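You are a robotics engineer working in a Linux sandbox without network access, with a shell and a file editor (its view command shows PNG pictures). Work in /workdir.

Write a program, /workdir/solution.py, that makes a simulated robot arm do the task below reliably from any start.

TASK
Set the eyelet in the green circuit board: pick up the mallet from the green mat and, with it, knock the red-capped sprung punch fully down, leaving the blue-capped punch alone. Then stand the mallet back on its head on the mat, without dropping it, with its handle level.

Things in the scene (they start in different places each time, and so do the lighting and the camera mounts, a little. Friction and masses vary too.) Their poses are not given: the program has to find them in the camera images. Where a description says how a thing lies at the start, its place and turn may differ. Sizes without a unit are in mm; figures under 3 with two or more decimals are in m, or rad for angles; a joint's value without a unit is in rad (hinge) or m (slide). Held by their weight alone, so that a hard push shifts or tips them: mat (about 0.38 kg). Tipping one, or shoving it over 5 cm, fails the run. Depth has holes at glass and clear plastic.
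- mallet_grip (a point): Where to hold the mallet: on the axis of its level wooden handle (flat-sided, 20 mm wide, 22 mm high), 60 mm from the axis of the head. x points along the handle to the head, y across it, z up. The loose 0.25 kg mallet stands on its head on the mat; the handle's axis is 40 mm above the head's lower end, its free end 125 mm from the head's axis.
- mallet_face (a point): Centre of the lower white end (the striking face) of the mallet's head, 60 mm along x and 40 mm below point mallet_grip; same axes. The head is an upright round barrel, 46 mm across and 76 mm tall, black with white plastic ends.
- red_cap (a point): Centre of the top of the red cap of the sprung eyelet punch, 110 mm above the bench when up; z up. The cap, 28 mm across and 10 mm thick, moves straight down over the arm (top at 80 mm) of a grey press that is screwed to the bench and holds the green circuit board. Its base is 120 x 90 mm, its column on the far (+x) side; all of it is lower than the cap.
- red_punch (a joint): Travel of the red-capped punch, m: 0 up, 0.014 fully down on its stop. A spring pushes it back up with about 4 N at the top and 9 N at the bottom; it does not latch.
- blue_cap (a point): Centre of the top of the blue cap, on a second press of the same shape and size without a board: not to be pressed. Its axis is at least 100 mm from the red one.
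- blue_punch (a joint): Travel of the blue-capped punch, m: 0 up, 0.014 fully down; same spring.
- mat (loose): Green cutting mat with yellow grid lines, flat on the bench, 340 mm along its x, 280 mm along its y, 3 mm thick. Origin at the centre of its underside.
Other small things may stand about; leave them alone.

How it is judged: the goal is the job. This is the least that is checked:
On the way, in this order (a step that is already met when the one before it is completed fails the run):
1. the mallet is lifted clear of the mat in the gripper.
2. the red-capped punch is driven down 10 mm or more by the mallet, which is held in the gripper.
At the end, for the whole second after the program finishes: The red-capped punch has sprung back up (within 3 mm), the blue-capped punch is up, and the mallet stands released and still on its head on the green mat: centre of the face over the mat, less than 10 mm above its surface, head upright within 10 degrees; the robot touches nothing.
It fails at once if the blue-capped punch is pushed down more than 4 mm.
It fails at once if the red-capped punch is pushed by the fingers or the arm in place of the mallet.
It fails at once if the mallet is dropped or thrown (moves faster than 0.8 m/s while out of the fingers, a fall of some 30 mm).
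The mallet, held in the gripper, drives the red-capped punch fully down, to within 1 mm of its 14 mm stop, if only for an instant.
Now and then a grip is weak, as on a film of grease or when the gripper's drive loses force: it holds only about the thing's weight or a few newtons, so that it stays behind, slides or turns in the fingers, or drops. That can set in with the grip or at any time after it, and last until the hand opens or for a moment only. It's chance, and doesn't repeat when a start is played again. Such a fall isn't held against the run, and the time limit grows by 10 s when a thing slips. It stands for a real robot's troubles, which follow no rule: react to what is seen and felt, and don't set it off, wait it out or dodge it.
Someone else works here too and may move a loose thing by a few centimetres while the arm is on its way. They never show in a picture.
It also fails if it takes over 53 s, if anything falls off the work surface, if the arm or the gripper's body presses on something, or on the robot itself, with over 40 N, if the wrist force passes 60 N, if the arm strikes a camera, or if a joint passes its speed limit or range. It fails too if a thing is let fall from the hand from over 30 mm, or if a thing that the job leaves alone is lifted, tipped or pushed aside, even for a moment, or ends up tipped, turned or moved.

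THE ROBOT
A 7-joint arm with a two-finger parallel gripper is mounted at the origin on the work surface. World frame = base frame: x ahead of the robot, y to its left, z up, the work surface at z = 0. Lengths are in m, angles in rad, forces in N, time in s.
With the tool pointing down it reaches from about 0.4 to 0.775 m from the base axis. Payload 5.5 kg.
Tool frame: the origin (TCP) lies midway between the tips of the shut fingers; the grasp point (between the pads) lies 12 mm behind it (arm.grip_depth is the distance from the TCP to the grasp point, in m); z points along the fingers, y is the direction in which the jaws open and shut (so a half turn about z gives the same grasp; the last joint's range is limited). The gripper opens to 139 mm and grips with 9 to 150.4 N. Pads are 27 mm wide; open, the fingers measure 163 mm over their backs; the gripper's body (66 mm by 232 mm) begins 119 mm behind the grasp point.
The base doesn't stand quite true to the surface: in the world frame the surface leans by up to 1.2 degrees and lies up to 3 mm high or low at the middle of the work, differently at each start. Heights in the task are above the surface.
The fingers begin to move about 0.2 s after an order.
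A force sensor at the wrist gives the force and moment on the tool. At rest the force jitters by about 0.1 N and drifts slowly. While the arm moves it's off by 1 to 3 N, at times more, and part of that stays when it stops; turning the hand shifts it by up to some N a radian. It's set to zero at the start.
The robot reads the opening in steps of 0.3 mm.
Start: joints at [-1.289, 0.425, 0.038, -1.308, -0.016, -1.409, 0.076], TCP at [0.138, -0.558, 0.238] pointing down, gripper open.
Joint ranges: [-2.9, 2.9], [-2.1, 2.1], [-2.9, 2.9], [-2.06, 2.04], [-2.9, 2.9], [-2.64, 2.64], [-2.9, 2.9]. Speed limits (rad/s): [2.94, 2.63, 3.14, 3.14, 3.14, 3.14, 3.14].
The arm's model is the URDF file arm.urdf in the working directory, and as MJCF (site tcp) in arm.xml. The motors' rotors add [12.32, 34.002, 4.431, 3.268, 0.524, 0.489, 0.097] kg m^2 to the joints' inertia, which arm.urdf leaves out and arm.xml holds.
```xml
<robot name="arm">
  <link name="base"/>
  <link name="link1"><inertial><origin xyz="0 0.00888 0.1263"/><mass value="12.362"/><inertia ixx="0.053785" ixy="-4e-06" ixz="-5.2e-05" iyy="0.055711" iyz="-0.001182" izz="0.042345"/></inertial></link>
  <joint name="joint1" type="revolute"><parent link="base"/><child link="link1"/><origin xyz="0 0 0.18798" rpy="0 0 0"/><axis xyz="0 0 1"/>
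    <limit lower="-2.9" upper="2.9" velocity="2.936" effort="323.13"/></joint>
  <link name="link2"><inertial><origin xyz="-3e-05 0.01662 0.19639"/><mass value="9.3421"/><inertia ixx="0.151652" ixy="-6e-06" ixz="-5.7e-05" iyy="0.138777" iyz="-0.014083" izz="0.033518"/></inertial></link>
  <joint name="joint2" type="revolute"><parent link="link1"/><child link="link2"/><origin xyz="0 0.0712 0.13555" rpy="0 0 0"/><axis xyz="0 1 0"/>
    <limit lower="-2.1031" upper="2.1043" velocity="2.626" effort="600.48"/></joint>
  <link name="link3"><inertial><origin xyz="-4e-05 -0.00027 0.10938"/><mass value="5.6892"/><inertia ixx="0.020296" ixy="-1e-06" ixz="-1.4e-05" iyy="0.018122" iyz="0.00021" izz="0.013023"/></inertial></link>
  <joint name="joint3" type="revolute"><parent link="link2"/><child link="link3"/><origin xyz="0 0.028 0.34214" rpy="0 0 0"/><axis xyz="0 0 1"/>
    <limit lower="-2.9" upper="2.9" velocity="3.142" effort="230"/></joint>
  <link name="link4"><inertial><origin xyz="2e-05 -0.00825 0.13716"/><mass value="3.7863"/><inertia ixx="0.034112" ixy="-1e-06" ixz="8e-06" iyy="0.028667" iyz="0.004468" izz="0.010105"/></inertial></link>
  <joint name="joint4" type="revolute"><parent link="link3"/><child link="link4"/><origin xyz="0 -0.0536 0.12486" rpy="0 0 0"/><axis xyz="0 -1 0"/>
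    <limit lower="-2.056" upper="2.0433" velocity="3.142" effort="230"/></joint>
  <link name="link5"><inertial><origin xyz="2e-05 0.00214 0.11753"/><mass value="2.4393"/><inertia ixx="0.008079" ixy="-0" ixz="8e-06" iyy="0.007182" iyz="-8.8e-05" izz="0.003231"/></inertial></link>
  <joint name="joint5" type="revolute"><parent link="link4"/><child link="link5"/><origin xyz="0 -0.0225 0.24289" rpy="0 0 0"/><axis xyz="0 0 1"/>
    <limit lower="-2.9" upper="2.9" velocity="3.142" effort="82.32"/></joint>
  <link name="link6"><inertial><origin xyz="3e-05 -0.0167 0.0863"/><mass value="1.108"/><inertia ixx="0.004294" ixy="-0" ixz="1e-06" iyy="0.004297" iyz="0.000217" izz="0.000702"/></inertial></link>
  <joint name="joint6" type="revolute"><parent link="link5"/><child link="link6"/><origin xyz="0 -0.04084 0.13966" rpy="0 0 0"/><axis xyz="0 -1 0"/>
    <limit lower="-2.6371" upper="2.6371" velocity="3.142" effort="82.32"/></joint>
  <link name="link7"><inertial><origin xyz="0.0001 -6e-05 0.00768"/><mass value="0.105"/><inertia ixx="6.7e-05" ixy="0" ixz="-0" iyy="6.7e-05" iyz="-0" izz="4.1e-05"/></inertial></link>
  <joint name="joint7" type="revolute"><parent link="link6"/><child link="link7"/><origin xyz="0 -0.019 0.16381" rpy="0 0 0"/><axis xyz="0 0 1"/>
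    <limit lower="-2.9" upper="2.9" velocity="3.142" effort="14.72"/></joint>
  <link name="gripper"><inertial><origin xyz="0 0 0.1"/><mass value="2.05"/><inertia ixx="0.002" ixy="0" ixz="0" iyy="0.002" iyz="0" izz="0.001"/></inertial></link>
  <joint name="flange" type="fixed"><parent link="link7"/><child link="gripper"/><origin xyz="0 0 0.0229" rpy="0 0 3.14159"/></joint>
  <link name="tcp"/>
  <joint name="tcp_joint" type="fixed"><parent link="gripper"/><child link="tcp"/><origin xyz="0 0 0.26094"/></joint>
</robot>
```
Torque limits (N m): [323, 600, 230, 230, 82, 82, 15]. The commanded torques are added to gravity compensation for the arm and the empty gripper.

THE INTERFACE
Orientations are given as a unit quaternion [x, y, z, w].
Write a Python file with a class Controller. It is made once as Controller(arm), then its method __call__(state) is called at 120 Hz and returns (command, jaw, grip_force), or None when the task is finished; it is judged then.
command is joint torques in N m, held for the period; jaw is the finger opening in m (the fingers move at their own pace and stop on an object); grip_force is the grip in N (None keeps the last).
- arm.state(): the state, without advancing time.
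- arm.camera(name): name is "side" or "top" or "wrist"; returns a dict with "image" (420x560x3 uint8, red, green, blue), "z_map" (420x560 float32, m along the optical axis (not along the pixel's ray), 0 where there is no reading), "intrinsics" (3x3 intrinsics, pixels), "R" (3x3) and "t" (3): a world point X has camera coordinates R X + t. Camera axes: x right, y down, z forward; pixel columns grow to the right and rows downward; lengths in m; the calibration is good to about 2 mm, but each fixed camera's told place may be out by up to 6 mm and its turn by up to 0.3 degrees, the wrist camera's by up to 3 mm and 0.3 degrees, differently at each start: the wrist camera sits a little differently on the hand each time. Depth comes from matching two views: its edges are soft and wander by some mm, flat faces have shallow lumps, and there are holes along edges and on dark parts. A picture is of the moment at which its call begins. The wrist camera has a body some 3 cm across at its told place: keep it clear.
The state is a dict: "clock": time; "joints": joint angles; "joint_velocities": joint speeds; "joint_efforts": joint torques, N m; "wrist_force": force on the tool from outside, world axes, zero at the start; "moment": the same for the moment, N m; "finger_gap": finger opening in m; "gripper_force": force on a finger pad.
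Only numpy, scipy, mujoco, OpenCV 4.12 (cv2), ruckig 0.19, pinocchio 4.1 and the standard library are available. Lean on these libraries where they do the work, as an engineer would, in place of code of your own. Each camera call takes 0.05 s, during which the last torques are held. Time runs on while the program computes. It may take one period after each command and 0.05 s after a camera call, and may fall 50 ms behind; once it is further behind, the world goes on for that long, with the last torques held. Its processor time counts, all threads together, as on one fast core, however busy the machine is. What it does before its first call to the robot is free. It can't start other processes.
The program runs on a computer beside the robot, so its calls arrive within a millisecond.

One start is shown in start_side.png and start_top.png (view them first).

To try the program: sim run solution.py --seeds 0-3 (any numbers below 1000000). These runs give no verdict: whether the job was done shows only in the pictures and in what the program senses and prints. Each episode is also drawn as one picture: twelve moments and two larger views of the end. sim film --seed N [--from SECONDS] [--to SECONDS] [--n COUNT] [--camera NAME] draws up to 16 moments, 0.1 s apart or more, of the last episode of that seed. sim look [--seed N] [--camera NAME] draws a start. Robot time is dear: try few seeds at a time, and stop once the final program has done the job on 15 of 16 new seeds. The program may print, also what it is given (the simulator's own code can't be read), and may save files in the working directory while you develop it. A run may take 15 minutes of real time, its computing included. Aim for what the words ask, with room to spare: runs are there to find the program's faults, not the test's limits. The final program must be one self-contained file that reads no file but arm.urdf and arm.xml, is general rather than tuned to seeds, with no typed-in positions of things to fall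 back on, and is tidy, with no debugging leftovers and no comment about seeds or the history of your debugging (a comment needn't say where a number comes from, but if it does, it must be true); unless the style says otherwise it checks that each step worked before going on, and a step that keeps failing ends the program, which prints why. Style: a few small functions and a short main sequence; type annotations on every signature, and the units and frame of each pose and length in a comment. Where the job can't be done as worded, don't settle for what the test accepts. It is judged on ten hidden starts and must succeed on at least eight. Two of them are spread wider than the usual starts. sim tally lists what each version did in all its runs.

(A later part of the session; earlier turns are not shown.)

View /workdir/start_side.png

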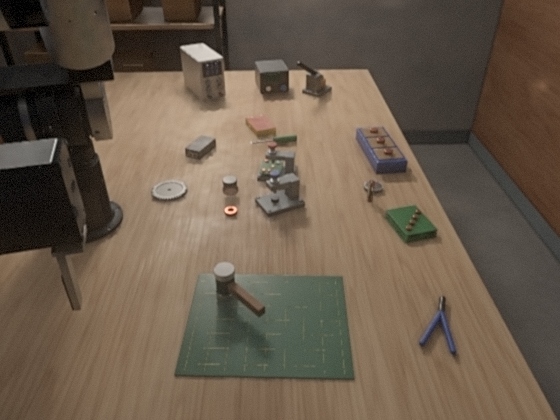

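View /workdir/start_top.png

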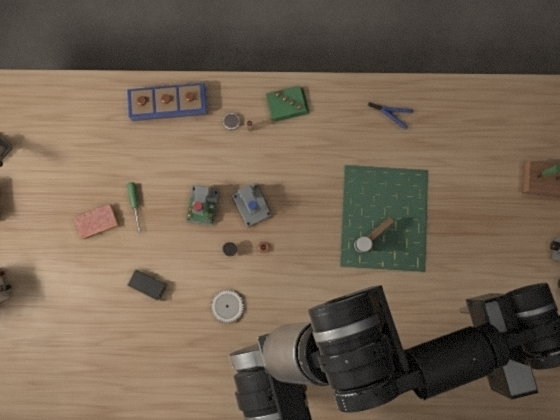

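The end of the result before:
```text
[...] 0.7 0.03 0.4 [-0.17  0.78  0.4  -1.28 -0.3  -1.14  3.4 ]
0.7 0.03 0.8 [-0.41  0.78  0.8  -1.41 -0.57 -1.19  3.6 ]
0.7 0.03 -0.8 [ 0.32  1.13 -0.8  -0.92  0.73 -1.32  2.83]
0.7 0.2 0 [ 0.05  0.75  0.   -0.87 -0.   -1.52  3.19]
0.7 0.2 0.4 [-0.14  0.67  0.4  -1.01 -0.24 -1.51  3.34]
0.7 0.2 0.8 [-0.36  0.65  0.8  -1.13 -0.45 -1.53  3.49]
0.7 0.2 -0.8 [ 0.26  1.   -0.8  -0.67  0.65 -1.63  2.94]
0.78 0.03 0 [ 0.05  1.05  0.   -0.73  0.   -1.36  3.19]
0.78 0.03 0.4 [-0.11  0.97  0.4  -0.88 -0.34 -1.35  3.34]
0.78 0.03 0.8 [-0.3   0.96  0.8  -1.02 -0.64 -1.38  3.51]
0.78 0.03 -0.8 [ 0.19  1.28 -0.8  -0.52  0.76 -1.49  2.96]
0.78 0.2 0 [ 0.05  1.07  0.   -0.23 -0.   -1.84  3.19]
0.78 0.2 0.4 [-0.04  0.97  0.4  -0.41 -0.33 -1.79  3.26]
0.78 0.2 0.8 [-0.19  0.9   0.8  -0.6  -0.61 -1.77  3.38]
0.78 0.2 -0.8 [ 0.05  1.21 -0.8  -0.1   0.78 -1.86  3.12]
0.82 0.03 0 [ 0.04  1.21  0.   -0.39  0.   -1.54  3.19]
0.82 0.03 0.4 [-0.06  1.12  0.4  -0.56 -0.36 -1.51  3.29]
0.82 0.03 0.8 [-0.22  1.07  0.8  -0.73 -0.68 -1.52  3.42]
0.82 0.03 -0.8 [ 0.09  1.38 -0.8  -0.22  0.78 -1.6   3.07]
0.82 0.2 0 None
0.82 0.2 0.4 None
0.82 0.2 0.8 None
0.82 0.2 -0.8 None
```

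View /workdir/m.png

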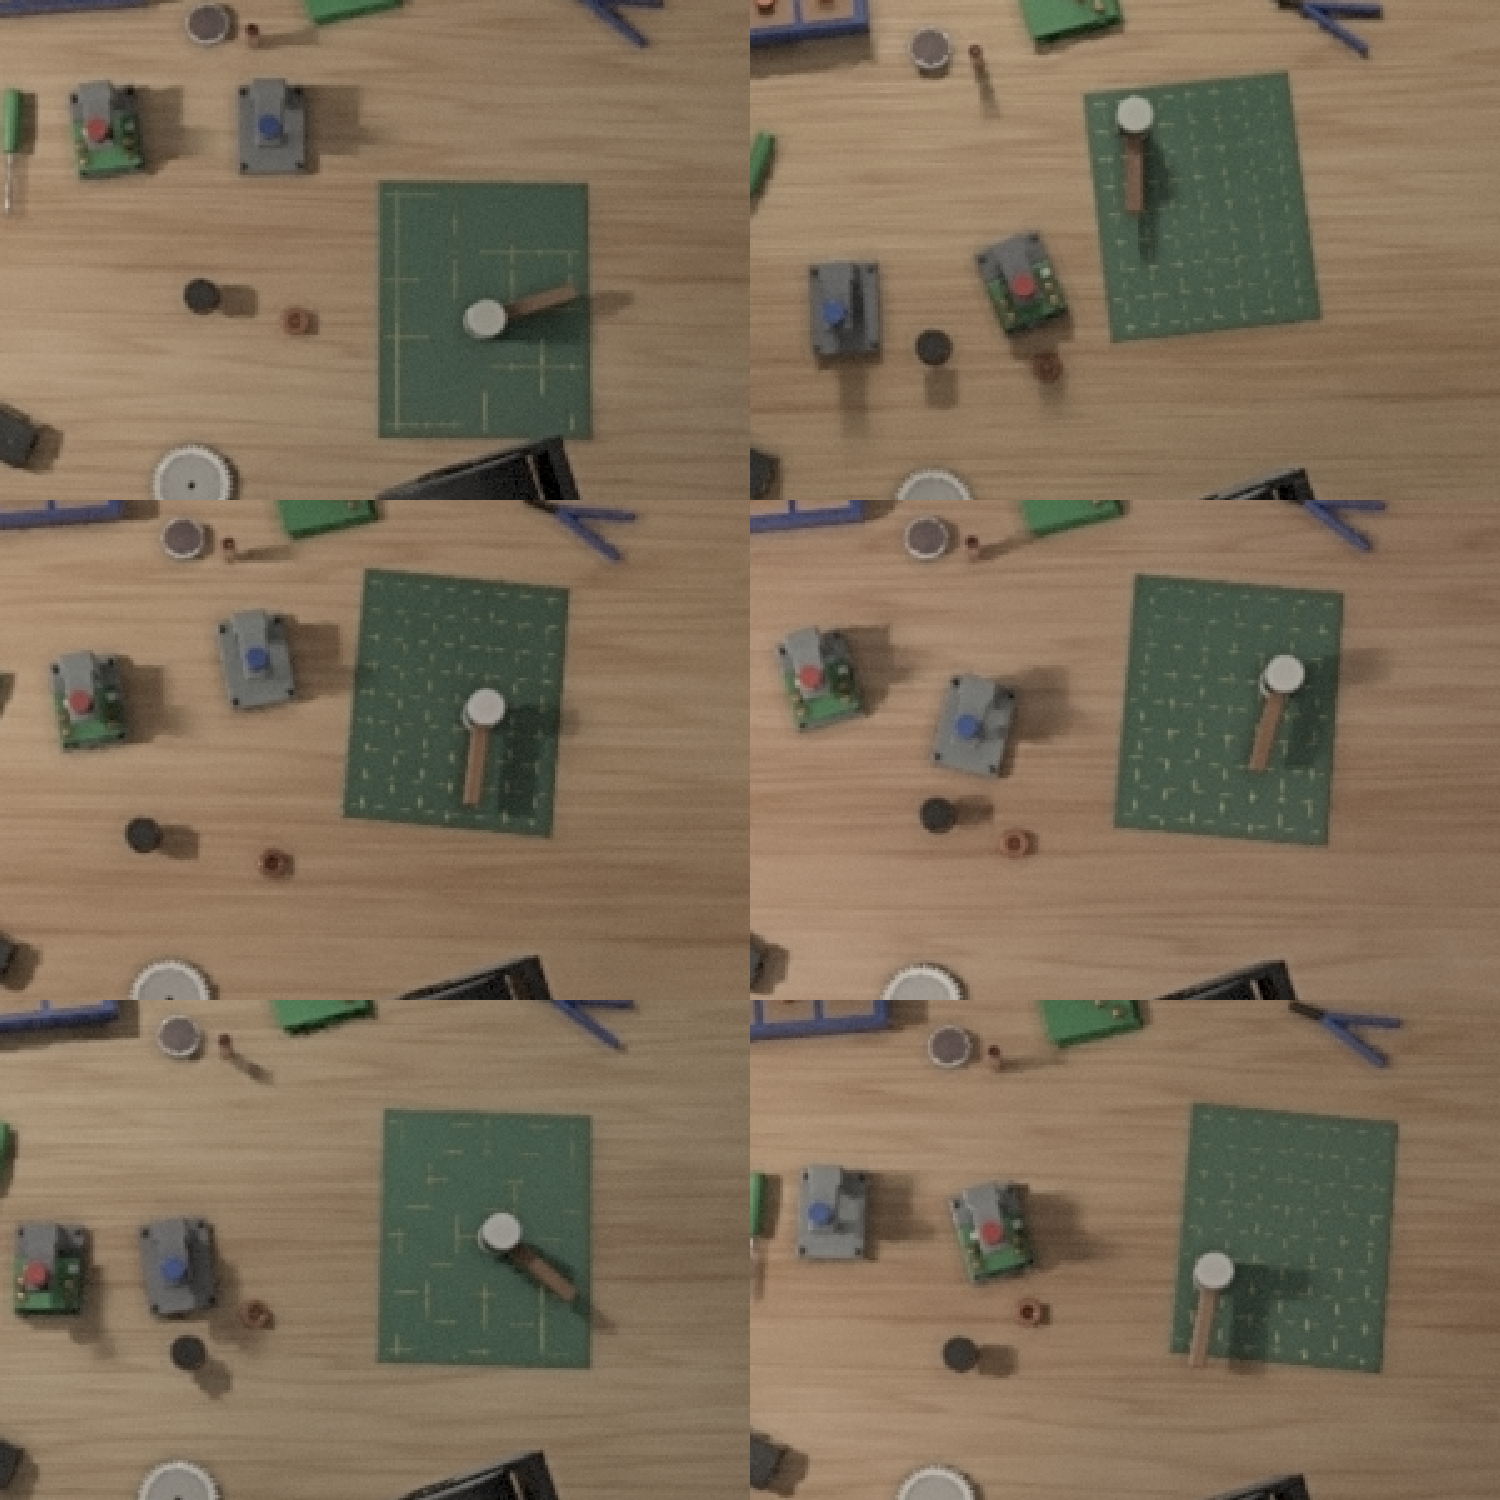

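```bash
cd /workdir; cat > dev/core.py <<'E'
from __future__ import annotations
from dataclasses import dataclass
from typing import Any, Callable, Generator, Optional
import cv2, mujoco, numpy as np, ruckig, pickle, time
from scipy.interpolate import CubicSpline
from scipy.spatial.transform import Rotation
from scipy import ndimage
DT=1/120
def pose(R,p):
    T=np.eye(4);T[:3,:3]=R;T[:3,3]=p;return T
def down(p,yaw): return pose(Rotation.from_euler('xz',[np.pi,yaw]).as_matrix(),p)
class Robot:
    def __init__(s,arm):
        s.m=mujoco.MjModel.from_xml_path('arm.xml');s.d=mujoco.MjData(s.m);s.arm=arm
        s.st=arm.state();s.q=s.st['joints'].copy();s.jaw=.07;s.force=100.;s.I=np.zeros(7);s.log=[]
    def fk(s,q):
        s.d.qpos[:]=q;mujoco.mj_kinematics(s.m,s.d);return pose(s.d.site_xmat[0].reshape(3,3),s.d.site_xpos[0])
    def ik(s,T,q):
        F=[0,1,3,4,5,6];q=q.copy();J=np.zeros((6,7))
        for i in range(40):
            C=s.fk(q);e=np.r_[T[:3,3]-C[:3,3],Rotation.from_matrix(T[:3,:3]@C[:3,:3].T).as_rotvec()]
            if np.abs(e).max()<1e-5:return q
            mujoco.mj_comPos(s.m,s.d);mujoco.mj_jacSite(s.m,s.d,J[:3],J[3:],0)
            x=np.linalg.solve(J[:,F],e);q[F]+=x*min(1,.4/np.abs(x).max())
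    def solve(s,T):
        a=np.arctan2(T[1,3],T[0,3]);y=np.arctan2(T[1,0],T[0,0])
        return s.ik(T,np.array([a,.5,0,-1.3,0,-1.3,(a-y+np.pi)%(2*np.pi)-np.pi]))
    def tick(s,q,v,a):
        s.q=q;e=q-s.st['joints'];w=30.
        s.I=np.clip(s.I+e*DT,-.002,.002)
        s.d.qpos[:]=s.st['joints'];s.d.qvel[:]=v;mujoco.mj_kinematics(s.m,s.d);mujoco.mj_comPos(s.m,s.d);mujoco.mj_comVel(s.m,s.d)
        acc=a+w*w*(e+6*s.I)+1.6*w*(v-s.st['joint_velocities'])
        s.d.qacc[:]=acc;s.m.opt.gravity[:]=0;tau=np.zeros(7);mujoco.mj_rne(s.m,s.d,1,tau);tau+=s.m.dof_armature*acc
        s.log.append(np.r_[s.st['clock'],q,s.st['joints'],v,s.st['joint_velocities'],tau,s.st['wrist_force'],s.st['moment'],s.st['finger_gap'],s.st['gripper_force'],a,s.st['joint_efforts']])
        s.st=yield tau,s.jaw,s.force
    def wait(s,t):
        for i in range(round(t/DT)): yield from s.tick(s.q,np.zeros(7),np.zeros(7))
    def follow(s,Q,vmax,amax):
        sp=CubicSpline(np.linspace(0,1,len(Q)),Q);i=ruckig.InputParameter(1);i.current_position=[0];i.target_position=[1]
        i.max_velocity=[vmax];i.max_acceleration=[amax];i.max_jerk=[amax*10];tr=ruckig.Trajectory(1);ruckig.Ruckig(1).calculate(i,tr)
        for t in np.arange(0,tr.duration+DT,DT):
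            (x,),(v,),(a,)=tr.at_time(t)
            yield from s.tick(sp(x),sp(x,1)*v,sp(x,2)*v*v+sp(x,1)*a)
    def goto(s,T):
        q=s.solve(T);L=np.abs((q-s.q)/np.array([1,1,1,1,1.5,1.5,2])).max();yield from s.follow([s.q,q],1.1/L,2.5/L)
    def line(s,p,v=.25,a=1.):
        T=s.fk(s.q);p0=T[:3,3].copy();Q=[s.q]
        for u in np.linspace(0,1,6)[1:]:
            T[:3,3]=p0+(p-p0)*u;Q.append(s.ik(T,Q[-1]))
        L=np.linalg.norm(p-p0);yield from s.follow(Q,v/L,a/L)
def cloud(c):
    K=c['intrinsics'];v,u=np.mgrid[:420,:560];z=c['z_map']
    P=np.stack([(u-K[0,2])/K[0,0]*z,(v-K[1,2])/K[1,1]*z,z],-1)
    P=(P-c['t'])@c['R'];P[z==0]=np.nan;return P
def coarse(c):
    P=cloud(c);im=cv2.GaussianBlur(c['image'],(3,3),0).astype(float);r,g,b=im.transpose(2,0,1)
    l,n=ndimage.label(ndimage.binary_opening(g>1.1*r));k=np.bincount(l.ravel())[1:].argmax()+1
    mc=np.nanmedian(P[l==k],0);h=P[...,2]-mc[2]
    near=np.hypot(P[...,0]-mc[0],P[...,1]-mc[1])<.24
    head=np.nanmedian(P[near&(h>.05)&(h<.1)&(b>110)&(b>.8*r)],0)
    d=np.hypot(P[...,0]-head[0],P[...,1]-head[1]);hd=np.median(P[(d>.04)&(d<.125)&(h>.025)&(h<.07)&(r>1.1*g)],0)
    yaw=np.arctan2(*(head-hd)[1::-1])
    red=np.median(P[(r>1.7*g)&(h>.08)&(h<.14)&(np.abs(P[...,1])<.5)&(P[...,0]>.35)&(P[...,0]<.85)],0)
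    return mc,head,yaw,red
E
cat dev/core.py > dev/t1.py; cat >> dev/t1.py <<'E'
class Controller:
    def __init__(s,arm): s.r=Robot(arm);s.g=None;s.D={}
    def snap(s,n,cams=('wrist',)):
        yield from s.r.wait(.2)
        s.D[n]={c:s.r.arm.camera(c) for c in cams};s.D[n]['st']=s.r.st;s.D[n]['T']=s.r.fk(s.r.st['joints']);s.r.st=s.r.arm.state()
    def main(s):
        r=s.r
        yield from s.snap('start',('top','side'))
        mc,head,yaw,red=coarse(s.D['start']['top']);print(mc,head,yaw,red)
        a=np.arctan2(red[1],red[0]);u=np.array([np.cos(a),np.sin(a),0])
        yield from r.goto(down(red-.06*u+[0,0,.07],a));yield from s.snap('cap')
        x=np.array([np.cos(yaw),np.sin(yaw),0]);g=head-.06*x;g[2]=mc[2]+.04-.0145
        yield from r.goto(down(g-.03*x+[0,0,.15],yaw));yield from s.snap('hover')
        yield from r.line(g+[0,0,.06]);yield from s.snap('low')
        yield from r.line(g);yield from s.snap('at')
        r.jaw=0;yield from r.wait(1.);yield from s.snap('held')
        yield from r.line(g+[0,0,.09]);yield from s.snap('lift')
        for f in (30,15,9):
            r.force=f;yield from r.wait(.5);yield from s.snap(f'f{f}',('wrist','side'))
        s.D['log']=np.array(r.log)
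        pickle.dump(s.D,open(f'/workdir/data/t1_{int(red[1]*1000)}.pkl','wb'))
    def __call__(s,st):
        try:
            if s.g is None: s.g=s.main();return next(s.g)
            return s.g.send(st)
        except StopIteration: return None
E
cd dev; python -c "
from core import *
import glob
for f in sorted(glob.glob('../data/start*')): print(coarse(pickle.load(open(f,'rb'))['top']))"; cd ..; sim run dev/t1.py --seeds 1-2
```

```text
(array([ 4.43191768e-01, -2.30899862e-01, -3.03669200e-04]), array([ 0.42635256, -0.23302493,  0.07178694]), np.float64(1.875396117977788), array([0.6524206 , 0.26699644, 0.1026331 ]))
(array([ 0.57696219, -0.21217361, -0.00304085]), array([ 0.70133181, -0.11143666,  0.06599659]), np.float64(0.005250427527592909), array([0.47742113, 0.0329463 , 0.10796856]))
(array([ 0.62088839, -0.21302453,  0.00811763]), array([ 0.59235083, -0.25472758,  0.07550537]), np.float64(-0.1253578162613966), array([0.58425283, 0.25918407, 0.11574246]))
(array([ 0.58979478, -0.24127277,  0.00520744]), array([ 0.62559965, -0.31218313,  0.07454147]), np.float64(-0.2227260090833874), array([0.61907399, 0.27936845, 0.11088544]))
(array([ 5.43135677e-01, -2.50251230e-01,  5.42394858e-04]), array([ 0.5409495 , -0.27155116,  0.06902124]), np.float64(0.7930284684299598), array([0.48939865, 0.31019774, 0.11320361]))
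(array([ 0.56997837, -0.3202108 ,  0.00374547]), array([ 0.50501932, -0.20875697,  0.07320643]), np.float64(-0.13504814885901203), array([0.54656713, 0.07470914, 0.10765554]))
seed 1: ran (11.52 s)
  peaks (forces smoothed over 0.04 s; joint_speed as a share of its limit): {'wrist_N': 4.54, 'joint_speed': 0.38}
  printed:
    [ 0.57706733 -0.21241401 -0.00379463] [ 0.70167699 -0.11180625  0.06618708] 0.02301735761484703 [0.47639063 0.03271967 0.11426285]
seed 2: ran (12.07 s)
  peaks (forces smoothed over 0.04 s; joint_speed as a share of its limit): {'wrist_N': 4.41, 'joint_speed': 0.38}
  printed:
    [ 0.62149578 -0.21337415  0.00865399] [ 0.59089633 -0.25443025  0.07739642] -0.12007085880676582 [0.58441948 0.25949673 0.11490042]
seed 1 drawn, picture: /workdir/pics/film_8_1.png
seed 2 drawn, picture: /workdir/pics/film_8_2.png
2 run
```

```bash
cd /workdir; cat > dev/c.py <<'E'
import sys;sys.path.insert(0,'dev')
from core import *
np.set_printoptions(precision=3,suppress=True,linewidth=200)
import matplotlib
E
python dev/c.py; cat > dev/c.py <<'E'
import sys;sys.path.insert(0,'dev')
from core import *
import glob
np.set_printoptions(precision=3,suppress=True,linewidth=200)
for f in sorted(glob.glob('data/t1*')):
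    D=pickle.load(open(f,'rb'));o=[]
    for n in('cap','hover','low','held','lift','f9'):
        c=D[n]['wrist'];P=cloud(c);h=cv2.applyColorMap(np.clip(np.nan_to_num(P[...,2]+.02)/.2*255,0,255).astype('u1'),cv2.COLORMAP_TURBO);h[c['z_map']==0]=0
        o.append(np.vstack([c['image'][:300,:,::-1],h[:300]]))
    for n in D:
        if n!='log':st=D[n]['st'];print(n,round(st['clock'],2),st['wrist_force'],D[n]['T'][:3,:3].T@st['moment'],st['finger_gap'],st['gripper_force'],D[n]['T'][:3,3])
    L=D['log'];print('maxerr mrad',np.abs(L[:,1:8]-L[:,8:15]).max(0)*1e3)
    for l in L[::25]:print(round(l[0],2),(l[1:8]-l[8:15])*1e3,l[29:36].round(1),l[36:39].round(1),l[42:44])
cv2.imwrite('m.png',np.vstack([np.hstack(o[:3]),np.hstack(o[3:])]))
E
python dev/c.py
```

View /workdir/m.png

View /workdir/pics/film_8_2.png

```text
start 0.2 [-0.148 -0.149 -0.271] [ 0.002 -0.001  0.   ] 0.138684 0.0 [ 0.138 -0.558  0.238]
cap 2.66 [-0.789  1.977 -0.08 ] [-0.015  0.022  0.007] 0.069888 0.0 [0.53  0.235 0.185]
hover 4.25 [-0.236  1.656 -0.131] [0.01  0.004 0.004] 0.069888 0.0 [ 0.502 -0.244  0.184]
low 5.24 [-0.27   1.645 -0.106] [0.002 0.007 0.01 ] 0.069888 0.0 [ 0.531 -0.247  0.094]
at 6.1 [-0.078  1.504  0.315] [-0.013  0.025  0.014] 0.069888 0.0 [ 0.531 -0.247  0.034]
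held 7.35 [-0.196  1.66  -1.905] [-0.005 -0.099  0.013] 0.019383 99.85483288764954 [ 0.531 -0.247  0.034]
lift 8.32 [-0.043  1.754 -1.97 ] [-0.006 -0.078  0.019] 0.019383 99.85589146614075 [ 0.531 -0.247  0.124]
f30 9.07 [-0.348  1.658 -1.855] [-0.005 -0.093  0.011] 0.019929000000000002 29.90664392709732 [ 0.531 -0.247  0.124]
f15 9.88 [-0.213  1.379 -2.151] [ 0.007 -0.092  0.007] 0.019929000000000002 14.982072561979294 [ 0.531 -0.247  0.124]
f9 10.68 [-0.096  1.722 -2.157] [ 0.013 -0.12   0.007] 0.019929000000000002 8.99800032377243 [ 0.531 -0.247  0.124]
maxerr mrad [0.718 0.577 0.652 1.065 0.899 3.456 3.701]
0.0 [0. 0. 0. 0. 0. 0. 0.] [-1.1 -1.5 -0.5  0.4 -0.1 -0.  -0. ] [0. 0. 0.] [0.139 0.   ]
0.31 [ 0.005  0.001  0.001 -0.001 -0.005  0.003 -0.   ] [ 4.5  1.5  0.9  0.   0.1  0.  -0. ] [ 0.   0.1 -0.1] [0.118 0.   ]
0.52 [ 0.211  0.214 -0.6   -0.626  0.383  2.01  -0.267] [43.1 10.7 -0.  -3.9  1.5  1.9 -0. ] [-2.7 -1.3 -0.2] [0.072 0.   ]
0.72 [ 0.131  0.041 -0.231 -0.064  0.588  0.489 -1.297] [47.3 11.8  0.6 -4.   1.9  1.3 -0.2] [-2.7 -2.3  0.6] [0.07 0.  ]
0.93 [ 0.13   0.06  -0.039 -0.029  0.105  0.11  -0.473] [ 9.7 12.5 -3.6 -4.1  1.1  1.1 -0.2] [ 0.5 -1.3  0.3] [0.07 0.  ]
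1.14 [ 0.016 -0.022 -0.001  0.034 -0.009  0.02  -0.053] [ 9.2 11.1 -3.1 -4.1  1.1  1.  -0.3] [ 0.5 -1.   1. ] [0.07 0.  ]
1.35 [-0.002 -0.023  0.009 -0.026 -0.008 -0.002  0.009] [ 9.6  8.9 -3.4 -3.9  1.   1.1 -0.2] [ 0.3  0.  -1.2] [0.07 0.  ]
1.56 [-0.005 -0.006  0.028  0.003  0.     0.004  0.008] [ 8.5  9.7 -3.2 -3.8  1.1  1.  -0.2] [ 1.2  2.1 -0.6] [0.07 0.  ]
1.77 [ 0.002 -0.025  0.011 -0.023  0.02  -0.001  0.011] [ 8.5  9.8 -3.5 -4.   1.   1.1 -0.3] [ 1.6  0.6 -0.7] [0.07 0.  ]
1.98 [-0.098  0.026 -0.052  0.02  -0.021 -0.002  0.006] [-17.1   8.9  -5.9  -3.8   0.4   0.9  -0.2] [-0.7  4.9 -1.1] [0.07 0.  ]
2.18 [ 0.019  0.022  0.026 -0.051  0.076 -0.002  0.037] [-31.3  11.6  -6.5  -3.1   0.1   1.2  -0.2] [-0.9  6.4 -0.1] [0.07 0.  ]
2.39 [-0.018  0.006  0.05  -0.024  0.128 -0.031 -0.01 ] [-13.8   8.3  -4.3  -3.2   0.5   1.3  -0.2] [-1.7  3.5  0.1] [0.07 0.  ]
2.6 [-0.156 -0.02   0.114 -0.012 -0.092 -0.02  -0.019] [ 2.6 10.  -2.5 -2.9  0.8  1.5 -0.2] [-0.7  1.6  0.1] [0.07 0.  ]
2.86 [-0.574 -0.503  0.107 -0.222 -0.177  0.261 -0.047] [-43.9 -18.4  -6.2  -4.3  -0.4   1.4  -0.3] [-2.3  5.3 -0.3] [0.07 0.  ]
3.07 [-0.186 -0.114  0.11  -0.057 -0.166 -0.021 -0.185] [-46.1 -14.1  -7.1  -4.5  -0.6   1.2  -0.4] [-1.2  5.4  0. ] [0.07 0.  ]
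3.28 [-0.017 -0.011  0.211  0.001 -0.083 -0.004 -0.143] [ -8.2 -14.9  -1.6  -3.8   0.5   1.   -0.3] [ 1.   1.7 -0.7] [0.07 0.  ]
3.48 [-0.099  0.023  0.201  0.014 -0.098 -0.029 -0.076] [-10.9 -13.6  -0.8  -4.    0.4   0.9  -0.3] [0.7 2.1 0.1] [0.07 0.  ]
3.69 [-0.05   0.005  0.297  0.022 -0.031 -0.043  0.049] [29.7 -7.2  5.7 -2.9  1.4  1.4 -0.2] [-1.1 -1.8  0.6] [0.07 0.  ]
3.9 [ 0.073 -0.031  0.228  0.031 -0.025 -0.06   0.149] [30.8 -9.2  7.3 -2.   1.5  1.6 -0.2] [-1.8 -1.1  0.4] [0.07 0.  ]
4.11 [ 0.134  0.032 -0.084  0.022 -0.102 -0.022  0.189] [-4.4 -9.3  2.2 -2.8  0.4  1.5 -0.2] [-0.2  1.8 -0.1] [0.07 0.  ]
4.37 [ 0.228  0.416 -0.073  0.009 -0.086  0.06   0.255] [ 2.  49.2  2.7 -6.3  0.6  2.3 -0.2] [-0.6  1.6  1.7] [0.07 0.  ]
4.58 [ 0.258  0.162 -0.081  0.037 -0.086  0.144  3.63 ] [ 7.  55.6  3.2 -4.9  0.7  2.4  0.3] [-0.7  1.9  2. ] [0.07 0.  ]
4.78 [ 0.058  0.017 -0.131 -0.011 -0.106  0.095  0.85 ] [  1.7 -39.7   0.    0.2   0.1   0.5   0.2] [ 0.6  1.5 -2. ] [0.07 0.  ]
4.99 [-0.     0.076 -0.133  0.028 -0.102 -0.09   0.088] [ 3.8 -7.4 -0.1 -2.6  0.2  1.   0.2] [-0.1  1.7 -0.7] [0.07 0.  ]
5.2 [-0.011 -0.034 -0.12   0.04  -0.088 -0.148  0.011] [ 4.2 12.6 -0.  -2.9  0.2  1.4  0.3] [-0.2  1.9 -0.2] [0.07 0.  ]
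5.46 [-0.015 -0.039 -0.113 -0.014 -0.077  0.171  0.009] [ 3.5 57.6 -0.4 -8.6  0.2  2.7  0.2] [-0.4  1.4  2. ] [0.07 0.  ]
5.67 [-0.008 -0.026 -0.131 -0.026 -0.09   0.202  0.005] [  3.6 -20.7  -1.5   1.1  -0.1   0.9   0.2] [-0.   1.2 -2. ] [0.07 0.  ]
5.88 [-0.011  0.056 -0.133  0.015 -0.082 -0.084  0.013] [ 2.2  8.6 -3.8 -2.7 -0.3  1.3  0.2] [-0.3  1.6 -0.2] [0.07 0.  ]
6.08 [-0.009 -0.039 -0.039  0.04  -0.078 -0.201  0.005] [ 1.3  8.5 -3.1 -2.3 -0.2  1.4  0.2] [-0.5  1.4 -0. ] [0.07 0.  ]
6.34 [-0.013 -0.043  0.026  0.038 -0.077 -0.201  0.005] [ 2.4  8.2 -2.7 -2.2 -0.3  1.2  0.2] [-0.3  1.5  0.2] [0.07 0.  ]
6.55 [-0.009 -0.037  0.056  0.033 -0.046 -0.205 -0.   ] [ 1.8  5.9 -2.4 -2.2 -0.4  1.2  0.2] [-0.7 -0.5  0.2] [0.024 0.041]
6.76 [-0.016 -0.05   0.063  0.115 -0.009 -0.203 -0.291] [ 1.3  3.5 -2.  -2.  -0.3  1.   0.2] [ 0.   1.9 -2.2] [ 0.019 99.856]
6.97 [-0.017 -0.051  0.075  0.112 -0.    -0.211 -0.295] [ 0.9  4.3 -1.8 -1.5 -0.3  0.8  0.2] [-0.2  1.5 -2. ] [ 0.019 99.856]
7.18 [-0.015 -0.051  0.073  0.111  0.003 -0.207 -0.293] [ 1.8 -3.5 -1.2 -0.4 -0.3  0.8  0.1] [-0.1  1.8 -2. ] [ 0.019 99.856]
7.43 [-0.017 -0.119  0.067  0.172 -0.002 -0.337 -0.286] [  2.4 -31.4  -0.8   2.7  -0.4  -0.1   0.1] [-0.2  1.4 -2.1] [ 0.019 99.855]
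7.64 [-0.007 -0.089  0.063  0.572 -0.014 -2.146 -0.289] [  3.  -56.3  -1.3  10.3  -0.5  -2.6   0.1] [ 0.4  1.3 -4. ] [ 0.019 99.857]
7.85 [-0.015  0.01   0.096  0.029  0.    -0.332 -0.289] [ 1.2 26.1  0.8 -0.6 -0.1 -0.6  0. ] [-1.   0.9 -0.1] [ 0.019 99.853]
8.06 [-0.013 -0.068  0.097  0.003 -0.01   0.171 -0.292] [ 1.3  6.1  0.6  1.  -0.2 -0.8  0. ] [-0.3  1.7 -0.7] [ 0.019 99.854]
8.27 [-0.008  0.04   0.088 -0.084 -0.018  0.228 -0.284] [  2.1 -14.4   0.8   4.3  -0.3  -1.2  -0. ] [-0.1  1.8 -2.1] [ 0.019 99.856]
8.52 [-0.011  0.052  0.092 -0.081 -0.01   0.226 -0.285] [ 1.4 -9.1  1.5  3.3 -0.3 -1.1 -0.1] [ 0.   1.7 -2.2] [ 0.02  29.905]
8.73 [-0.01   0.054  0.097 -0.083 -0.019  0.232 -0.29 ] [ 1.4 -7.8  2.   2.8 -0.3 -0.9 -0.1] [-0.1  1.7 -2.2] [ 0.02  29.905]
8.94 [-0.014  0.057  0.07  -0.089 -0.025  0.23  -0.29 ] [ 0.5 -5.7  2.7  2.5 -0.3 -0.8 -0.1] [-0.1  1.8 -2. ] [ 0.02  29.906]
9.25 [-0.008  0.05  -0.198 -0.078 -0.025  0.229 -0.279] [ 1.3 -0.1  1.1  2.  -0.3 -0.7 -0.2] [ 0.1  1.9 -2.2] [ 0.02  14.981]
9.46 [-0.013  0.052 -0.193 -0.083 -0.018  0.234 -0.282] [ 0.5 -1.8 -0.1  0.9 -0.4 -0.6 -0.2] [-0.2  1.8 -1.7] [ 0.02  14.982]
9.67 [-0.017  0.055 -0.189 -0.085 -0.014  0.225 -0.277] [-0.7  3.1 -1.1  1.3 -0.5 -0.4 -0.2] [-0.2  1.8 -2. ] [ 0.02  14.982]
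9.98 [-0.009  0.056 -0.186 -0.084 -0.018  0.231 -0.28 ] [-1.8  7.  -2.4  0.7 -0.6 -0.2 -0.2] [ 0.   1.4 -2.1] [ 0.02  14.983]
10.18 [-0.014  0.054 -0.187 -0.083 -0.018  0.237 -0.265] [-1.5  6.3 -3.4  0.5 -0.6 -0.2 -0.3] [-0.3  1.4 -1.9] [0.02  8.997]
10.39 [-0.016  0.042 -0.003 -0.081 -0.012  0.23   0.135] [-0.9  9.2 -3.3  0.2 -0.6  0.  -0.2] [-0.2  1.7 -1.9] [0.02  8.997]
10.6 [-0.014  0.037  0.02  -0.084 -0.012  0.23   0.136] [-1.   8.7 -2.7 -0.1 -0.6  0.2 -0.2] [-0.4  1.6 -1.9] [0.02  8.996]
start 0.2 [-0.085 -0.076 -0.144] [-0.006 -0.003 -0.007] 0.138684 0.0 [ 0.138 -0.558  0.238]
cap 2.37 [ 1.368  4.889 -0.207] [ 0.038  0.006 -0.084] 0.069888 0.0 [0.417 0.029 0.184]
hover 3.7 [1.348 5.023 0.06 ] [ 0.043  0.019 -0.085] 0.069888 0.0 [ 0.612 -0.114  0.172]
low 4.69 [ 1.135  4.795 -0.103] [ 0.035  0.014 -0.083] 0.069888 0.0 [ 0.642 -0.113  0.082]
at 5.55 [1.236 5.    0.242] [ 0.03   0.023 -0.086] 0.069888 0.0 [ 0.642 -0.113  0.022]
held 6.8 [1.342 3.79  2.101] [-0.281  0.151 -0.004] 0.019383 98.65664213954005 [ 0.642 -0.113  0.022]
lift 7.78 [ 1.185  5.063 -2.162] [ 0.032 -0.125 -0.075] 0.019383 98.66802933218423 [ 0.642 -0.113  0.112]
f30 8.53 [ 1.246  5.002 -2.149] [ 0.024 -0.116 -0.09 ] 0.019929000000000002 30.0005042552948 [ 0.642 -0.113  0.112]
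f15 9.32 [ 1.137  4.971 -1.971] [ 0.026 -0.12  -0.082] 0.019929000000000002 15.000267773866653 [ 0.642 -0.113  0.112]
f9 10.12 [ 1.22   5.135 -1.799] [ 0.032 -0.109 -0.077] 0.019929000000000002 9.001019597053528 [ 0.642 -0.113  0.112]
maxerr mrad [0.66  0.666 0.62  1.534 1.066 4.417 4.512]
0.0 [0. 0. 0. 0. 0. 0. 0.] [ 1.1  0.2 -0.5 -0.4 -0.  -0.1 -0. ] [0. 0. 0.] [0.139 0.   ]
0.31 [ 0.007  0.001 -0.    -0.004 -0.     0.001 -0.003] [ 3.7 -3.9  0.7 -0.2  0.1  0.1  0. ] [ 0.   0.1 -0.1] [0.118 0.   ]
0.52 [ 0.176 -0.175 -0.606 -0.589  0.452  2.108  0.291] [ 43.5 -30.   -0.2  -6.9   1.5   1.7   0. ] [-3.1 -0.6  0.6] [0.072 0.   ]
0.72 [ 0.109 -0.01  -0.202 -0.168  0.551  0.451  1.429] [ 42.5 -28.2  -0.8  -7.9   1.8   1.4   0.3] [-1.5 -2.2 -1.7] [0.07 0.  ]
0.93 [ 0.128 -0.016 -0.024 -0.052  0.09   0.151  0.482] [  9.1 -19.   -4.2  -4.6   1.    1.2   0.2] [ 1.3  0.5 -0.2] [0.07 0.  ]
1.14 [0.081 0.018 0.006 0.009 0.043 0.031 0.041] [  7.2 -15.2  -4.2  -4.8   0.8   1.2   0.2] [ 1.4  1.6 -1.2] [0.07 0.  ]
1.35 [-0.021 -0.034  0.004  0.043  0.034  0.024  0.008] [  8.6 -11.3  -3.9  -4.9   0.9   1.1   0.2] [2.9 2.9 0.3] [0.07 0.  ]
1.56 [-0.01  -0.005  0.009  0.001  0.034  0.029 -0.015] [  8.4 -16.2  -3.9  -4.5   0.9   1.3   0.2] [2.2 4.2 0.3] [0.07 0.  ]
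1.77 [-0.007  0.039  0.027  0.027  0.017 -0.027  0.058] [-26.7   9.8  -5.5  -0.7   0.2   1.3   0.3] [0.8 7.4 0.1] [0.07 0.  ]
1.98 [-0.105 -0.002  0.055  0.064  0.073 -0.067  0.003] [-28.7  11.3  -5.7   0.1   0.2   1.4   0.2] [ 0.6  7.4 -0.1] [0.07 0.  ]
2.18 [-0.03   0.016  0.075  0.042  0.07  -0.108 -0.011] [  4.5 -14.3  -2.6  -2.8   1.    1.4   0.3] [ 1.1  5.1 -0.2] [0.07 0.  ]
2.44 [-0.188  0.093  0.071  0.128 -0.181 -0.12  -0.033] [-3.8 21.  -2.3  0.9  0.7  1.4  0.2] [ 1.   5.3 -0.1] [0.07 0.  ]
2.65 [-0.289  0.271  0.051  0.977 -0.218 -4.012 -3.715] [-22.8  84.4  -2.9  13.5   0.1  -1.5  -0.4] [-0.7  6.5  0.5] [0.07 0.  ]
2.86 [-0.032  0.073  0.033  0.329 -0.225 -0.762 -0.682] [-23.5  77.1  -5.1  13.8  -0.4  -1.5  -0.4] [ 0.1  7.2 -0.3] [0.07 0.  ]
3.07 [ 0.024 -0.011  0.074  0.133 -0.157 -0.108 -0.171] [ 10.3 -49.6  -2.5  -4.9   0.5  -2.   -0.2] [ 2.8  3.8 -0.1] [0.07 0.  ]
3.28 [ 0.014 -0.004  0.074 -0.138 -0.15   0.193  0.181] [ 13.8 -57.7  -1.5  -4.4   0.4  -1.7  -0.2] [ 3.3  3.5 -0.8] [0.07 0.  ]
3.48 [-0.01   0.024  0.041 -0.147 -0.187  0.166  0.146] [-5.4 13.3 -1.9  3.  -0.  -1.4 -0.2] [1.3 5.1 0. ] [0.07 0.  ]
3.69 [ 0.059 -0.087  0.042 -0.213 -0.18   0.165  0.148] [-4.2  8.1 -1.4  2.6 -0.2 -1.3 -0.2] [1.3 4.9 0.1] [0.07 0.  ]
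3.95 [ 0.479 -0.048  0.065 -1.228 -0.165  3.809  1.019] [ 5.5 67.1  1.  -6.2  0.3  2.7 -0. ] [-0.3  4.5  1.1] [0.07 0.  ]
4.16 [ 0.064 -0.006  0.024 -0.197 -0.188  0.682  2.972] [ 4.   2.9 -0.7 -1.6 -0.2  1.3  0.3] [1.8 5.  0.1] [0.07 0.  ]
4.37 [ 0.024  0.036  0.002  0.011 -0.194  0.004  0.413] [  4.  -43.2  -1.   -1.2  -0.4   0.6   0.2] [ 2.1  4.7 -1.5] [0.07 0.  ]
4.58 [-0.041 -0.084  0.015  0.048 -0.18  -0.202  0.032] [ 2.5  6.6 -0.4 -2.6 -0.5  1.4  0.2] [ 1.6  4.9 -0.1] [0.07 0.  ]
4.83 [-0.042  0.063  0.034 -0.158 -0.166  0.169  0.038] [ 4.  44.8  0.8 -9.5 -0.2  2.4  0.3] [1.2 4.9 2.3] [0.07 0.  ]
5.04 [-0.044 -0.043  0.019 -0.016 -0.175  0.207  0.035] [ 2.7 18.7  0.4 -2.4 -0.6  1.7  0.3] [0.9 5.1 0.5] [0.07 0.  ]
5.25 [-0.037  0.013  0.008 -0.011 -0.184  0.001  0.032] [  1.8 -28.7  -0.9   1.1  -1.    0.6   0.3] [ 1.2  5.2 -2.5] [0.07 0.  ]
5.46 [-0.037 -0.073  0.013  0.061 -0.173 -0.135  0.037] [ 1.7  7.  -0.1 -3.1 -1.   1.4  0.3] [ 1.2  5.  -0.2] [0.07 0.  ]
5.72 [-0.043 -0.066  0.012  0.052 -0.135 -0.129  0.033] [-1.8  7.8 -0.5 -2.4 -1.1  1.3  0.3] [1.2 5.1 0. ] [0.07 0.  ]
5.92 [-0.041 -0.065  0.011  0.052  0.104 -0.134 -0.113] [-1.9  3.4 -0.7 -2.2 -1.   1.3  0.2] [ 1.2  4.9 -0.1] [0.045 0.   ]
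6.13 [-0.063 -0.045  0.035  0.033  1.028 -0.345 -1.402] [-0.2  4.3  0.5 -2.5  0.2  1.   0. ] [1.5 4.9 2.1] [ 0.019 98.672]
6.34 [-0.057 -0.049  0.03   0.037  1.026 -0.341 -1.4  ] [-0.5  2.3  1.8 -2.6  1.   0.7 -0.1] [1.2 5.  2. ] [ 0.019 98.675]
6.55 [-0.048 -0.045  0.05   0.042  0.843 -0.331 -1.417] [-1.5 -2.6  1.4 -2.2  1.4  0.5 -0.3] [0.8 3.8 2.3] [ 0.019 98.664]
6.76 [-0.051 -0.046  0.046  0.03   0.196 -0.349 -0.756] [-2.  -6.9  1.4 -2.3  1.5  0.2 -0.3] [1.3 3.9 2.5] [ 0.019 98.658]
7.02 [-0.038 -0.211  0.013  1.275 -0.573 -2.727  0.571] [ -3.1 -55.1  -0.4   9.9   0.6  -2.6  -0.2] [ 1.3  4.7 -4.7] [ 0.019 98.667]
7.22 [-0.042  0.027  0.027  0.218 -0.558 -0.625  0.57 ] [-3.9 -1.3  1.   4.6  0.4 -1.6 -0.2] [ 1.1  4.4 -2.8] [ 0.019 98.669]
7.43 [ 0.012 -0.034  0.047  0.007 -0.555  0.04   0.568] [-4.  20.6  1.5 -2.5  0.1 -0.4 -0.1] [1.4 5.2 0.7] [ 0.019 98.668]
7.64 [ 0.016  0.032  0.033 -0.08  -0.564  0.211  0.568] [ -3.1 -10.    0.7   3.5  -0.6  -1.3  -0.1] [ 1.3  4.8 -2.1] [ 0.019 98.667]
7.9 [ 0.021  0.033  0.016 -0.1   -0.545  0.222  0.586] [ -3.7 -10.6   1.    3.5  -0.9  -1.2   0. ] [ 1.5  5.5 -2.3] [ 0.02  29.987]
8.11 [ 0.036  0.031  0.028 -0.081 -0.356  0.211  0.578] [-1.7 -8.4  1.7  2.8 -1.  -1.   0.1] [ 3.6  4.5 -6.8] [ 0.02 30.01]
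8.32 [ 0.034  0.036  0.035 -0.126 -0.144  0.356  0.58 ] [-0.8 -7.5  1.4  2.7 -1.1 -0.7  0.1] [ 1.2  4.9 -2. ] [ 0.02  29.999]
8.62 [ 0.035  0.028  0.037 -0.126 -0.02   0.356  0.584] [-1.6 -7.6  1.6  2.  -1.1 -0.5  0.2] [ 1.5  4.7 -2. ] [ 0.02 30.  ]
8.83 [ 0.035  0.035  0.037 -0.123 -0.021  0.356  0.584] [-2.  -7.5  1.8  1.4 -1.1 -0.2  0.3] [ 1.1  5.  -1.8] [ 0.02 15.  ]
9.04 [ 0.036  0.038  0.034 -0.119 -0.025  0.363 -0.119] [-0.  -2.4  2.2  0.7 -1.1  0.1  0.2] [ 1.2  5.  -2.1] [ 0.02  15.001]
9.25 [ 0.034  0.038  0.026 -0.119 -0.021  0.362 -0.129] [ 0.3 -1.2  2.8  0.3 -1.   0.3  0.2] [ 1.4  5.1 -2.1] [ 0.02 15.  ]
9.56 [ 0.033  0.035 -0.024 -0.12  -0.024  0.36  -0.127] [ 1.   0.5  2.2 -0.2 -1.   0.5  0.2] [ 1.4  4.9 -1.8] [0.02  8.999]
9.77 [ 0.035  0.037 -0.025 -0.121 -0.021  0.357 -0.129] [ 1.9 -0.5  3.  -1.  -1.   0.7  0.2] [ 1.4  5.  -1.9] [0.02 9.  ]
9.98 [ 0.032  0.032 -0.025 -0.121 -0.019  0.359 -0.132] [ 1.7  6.   2.3 -2.3 -1.   0.9  0.2] [ 1.3  5.2 -2. ] [0.02 9.  ]
Traceback (most recent call last):
  File "/workdir/dev/c.py", line 4, in <module>
    import matplotlib
ModuleNotFoundError: No module named 'matplotlib'
```

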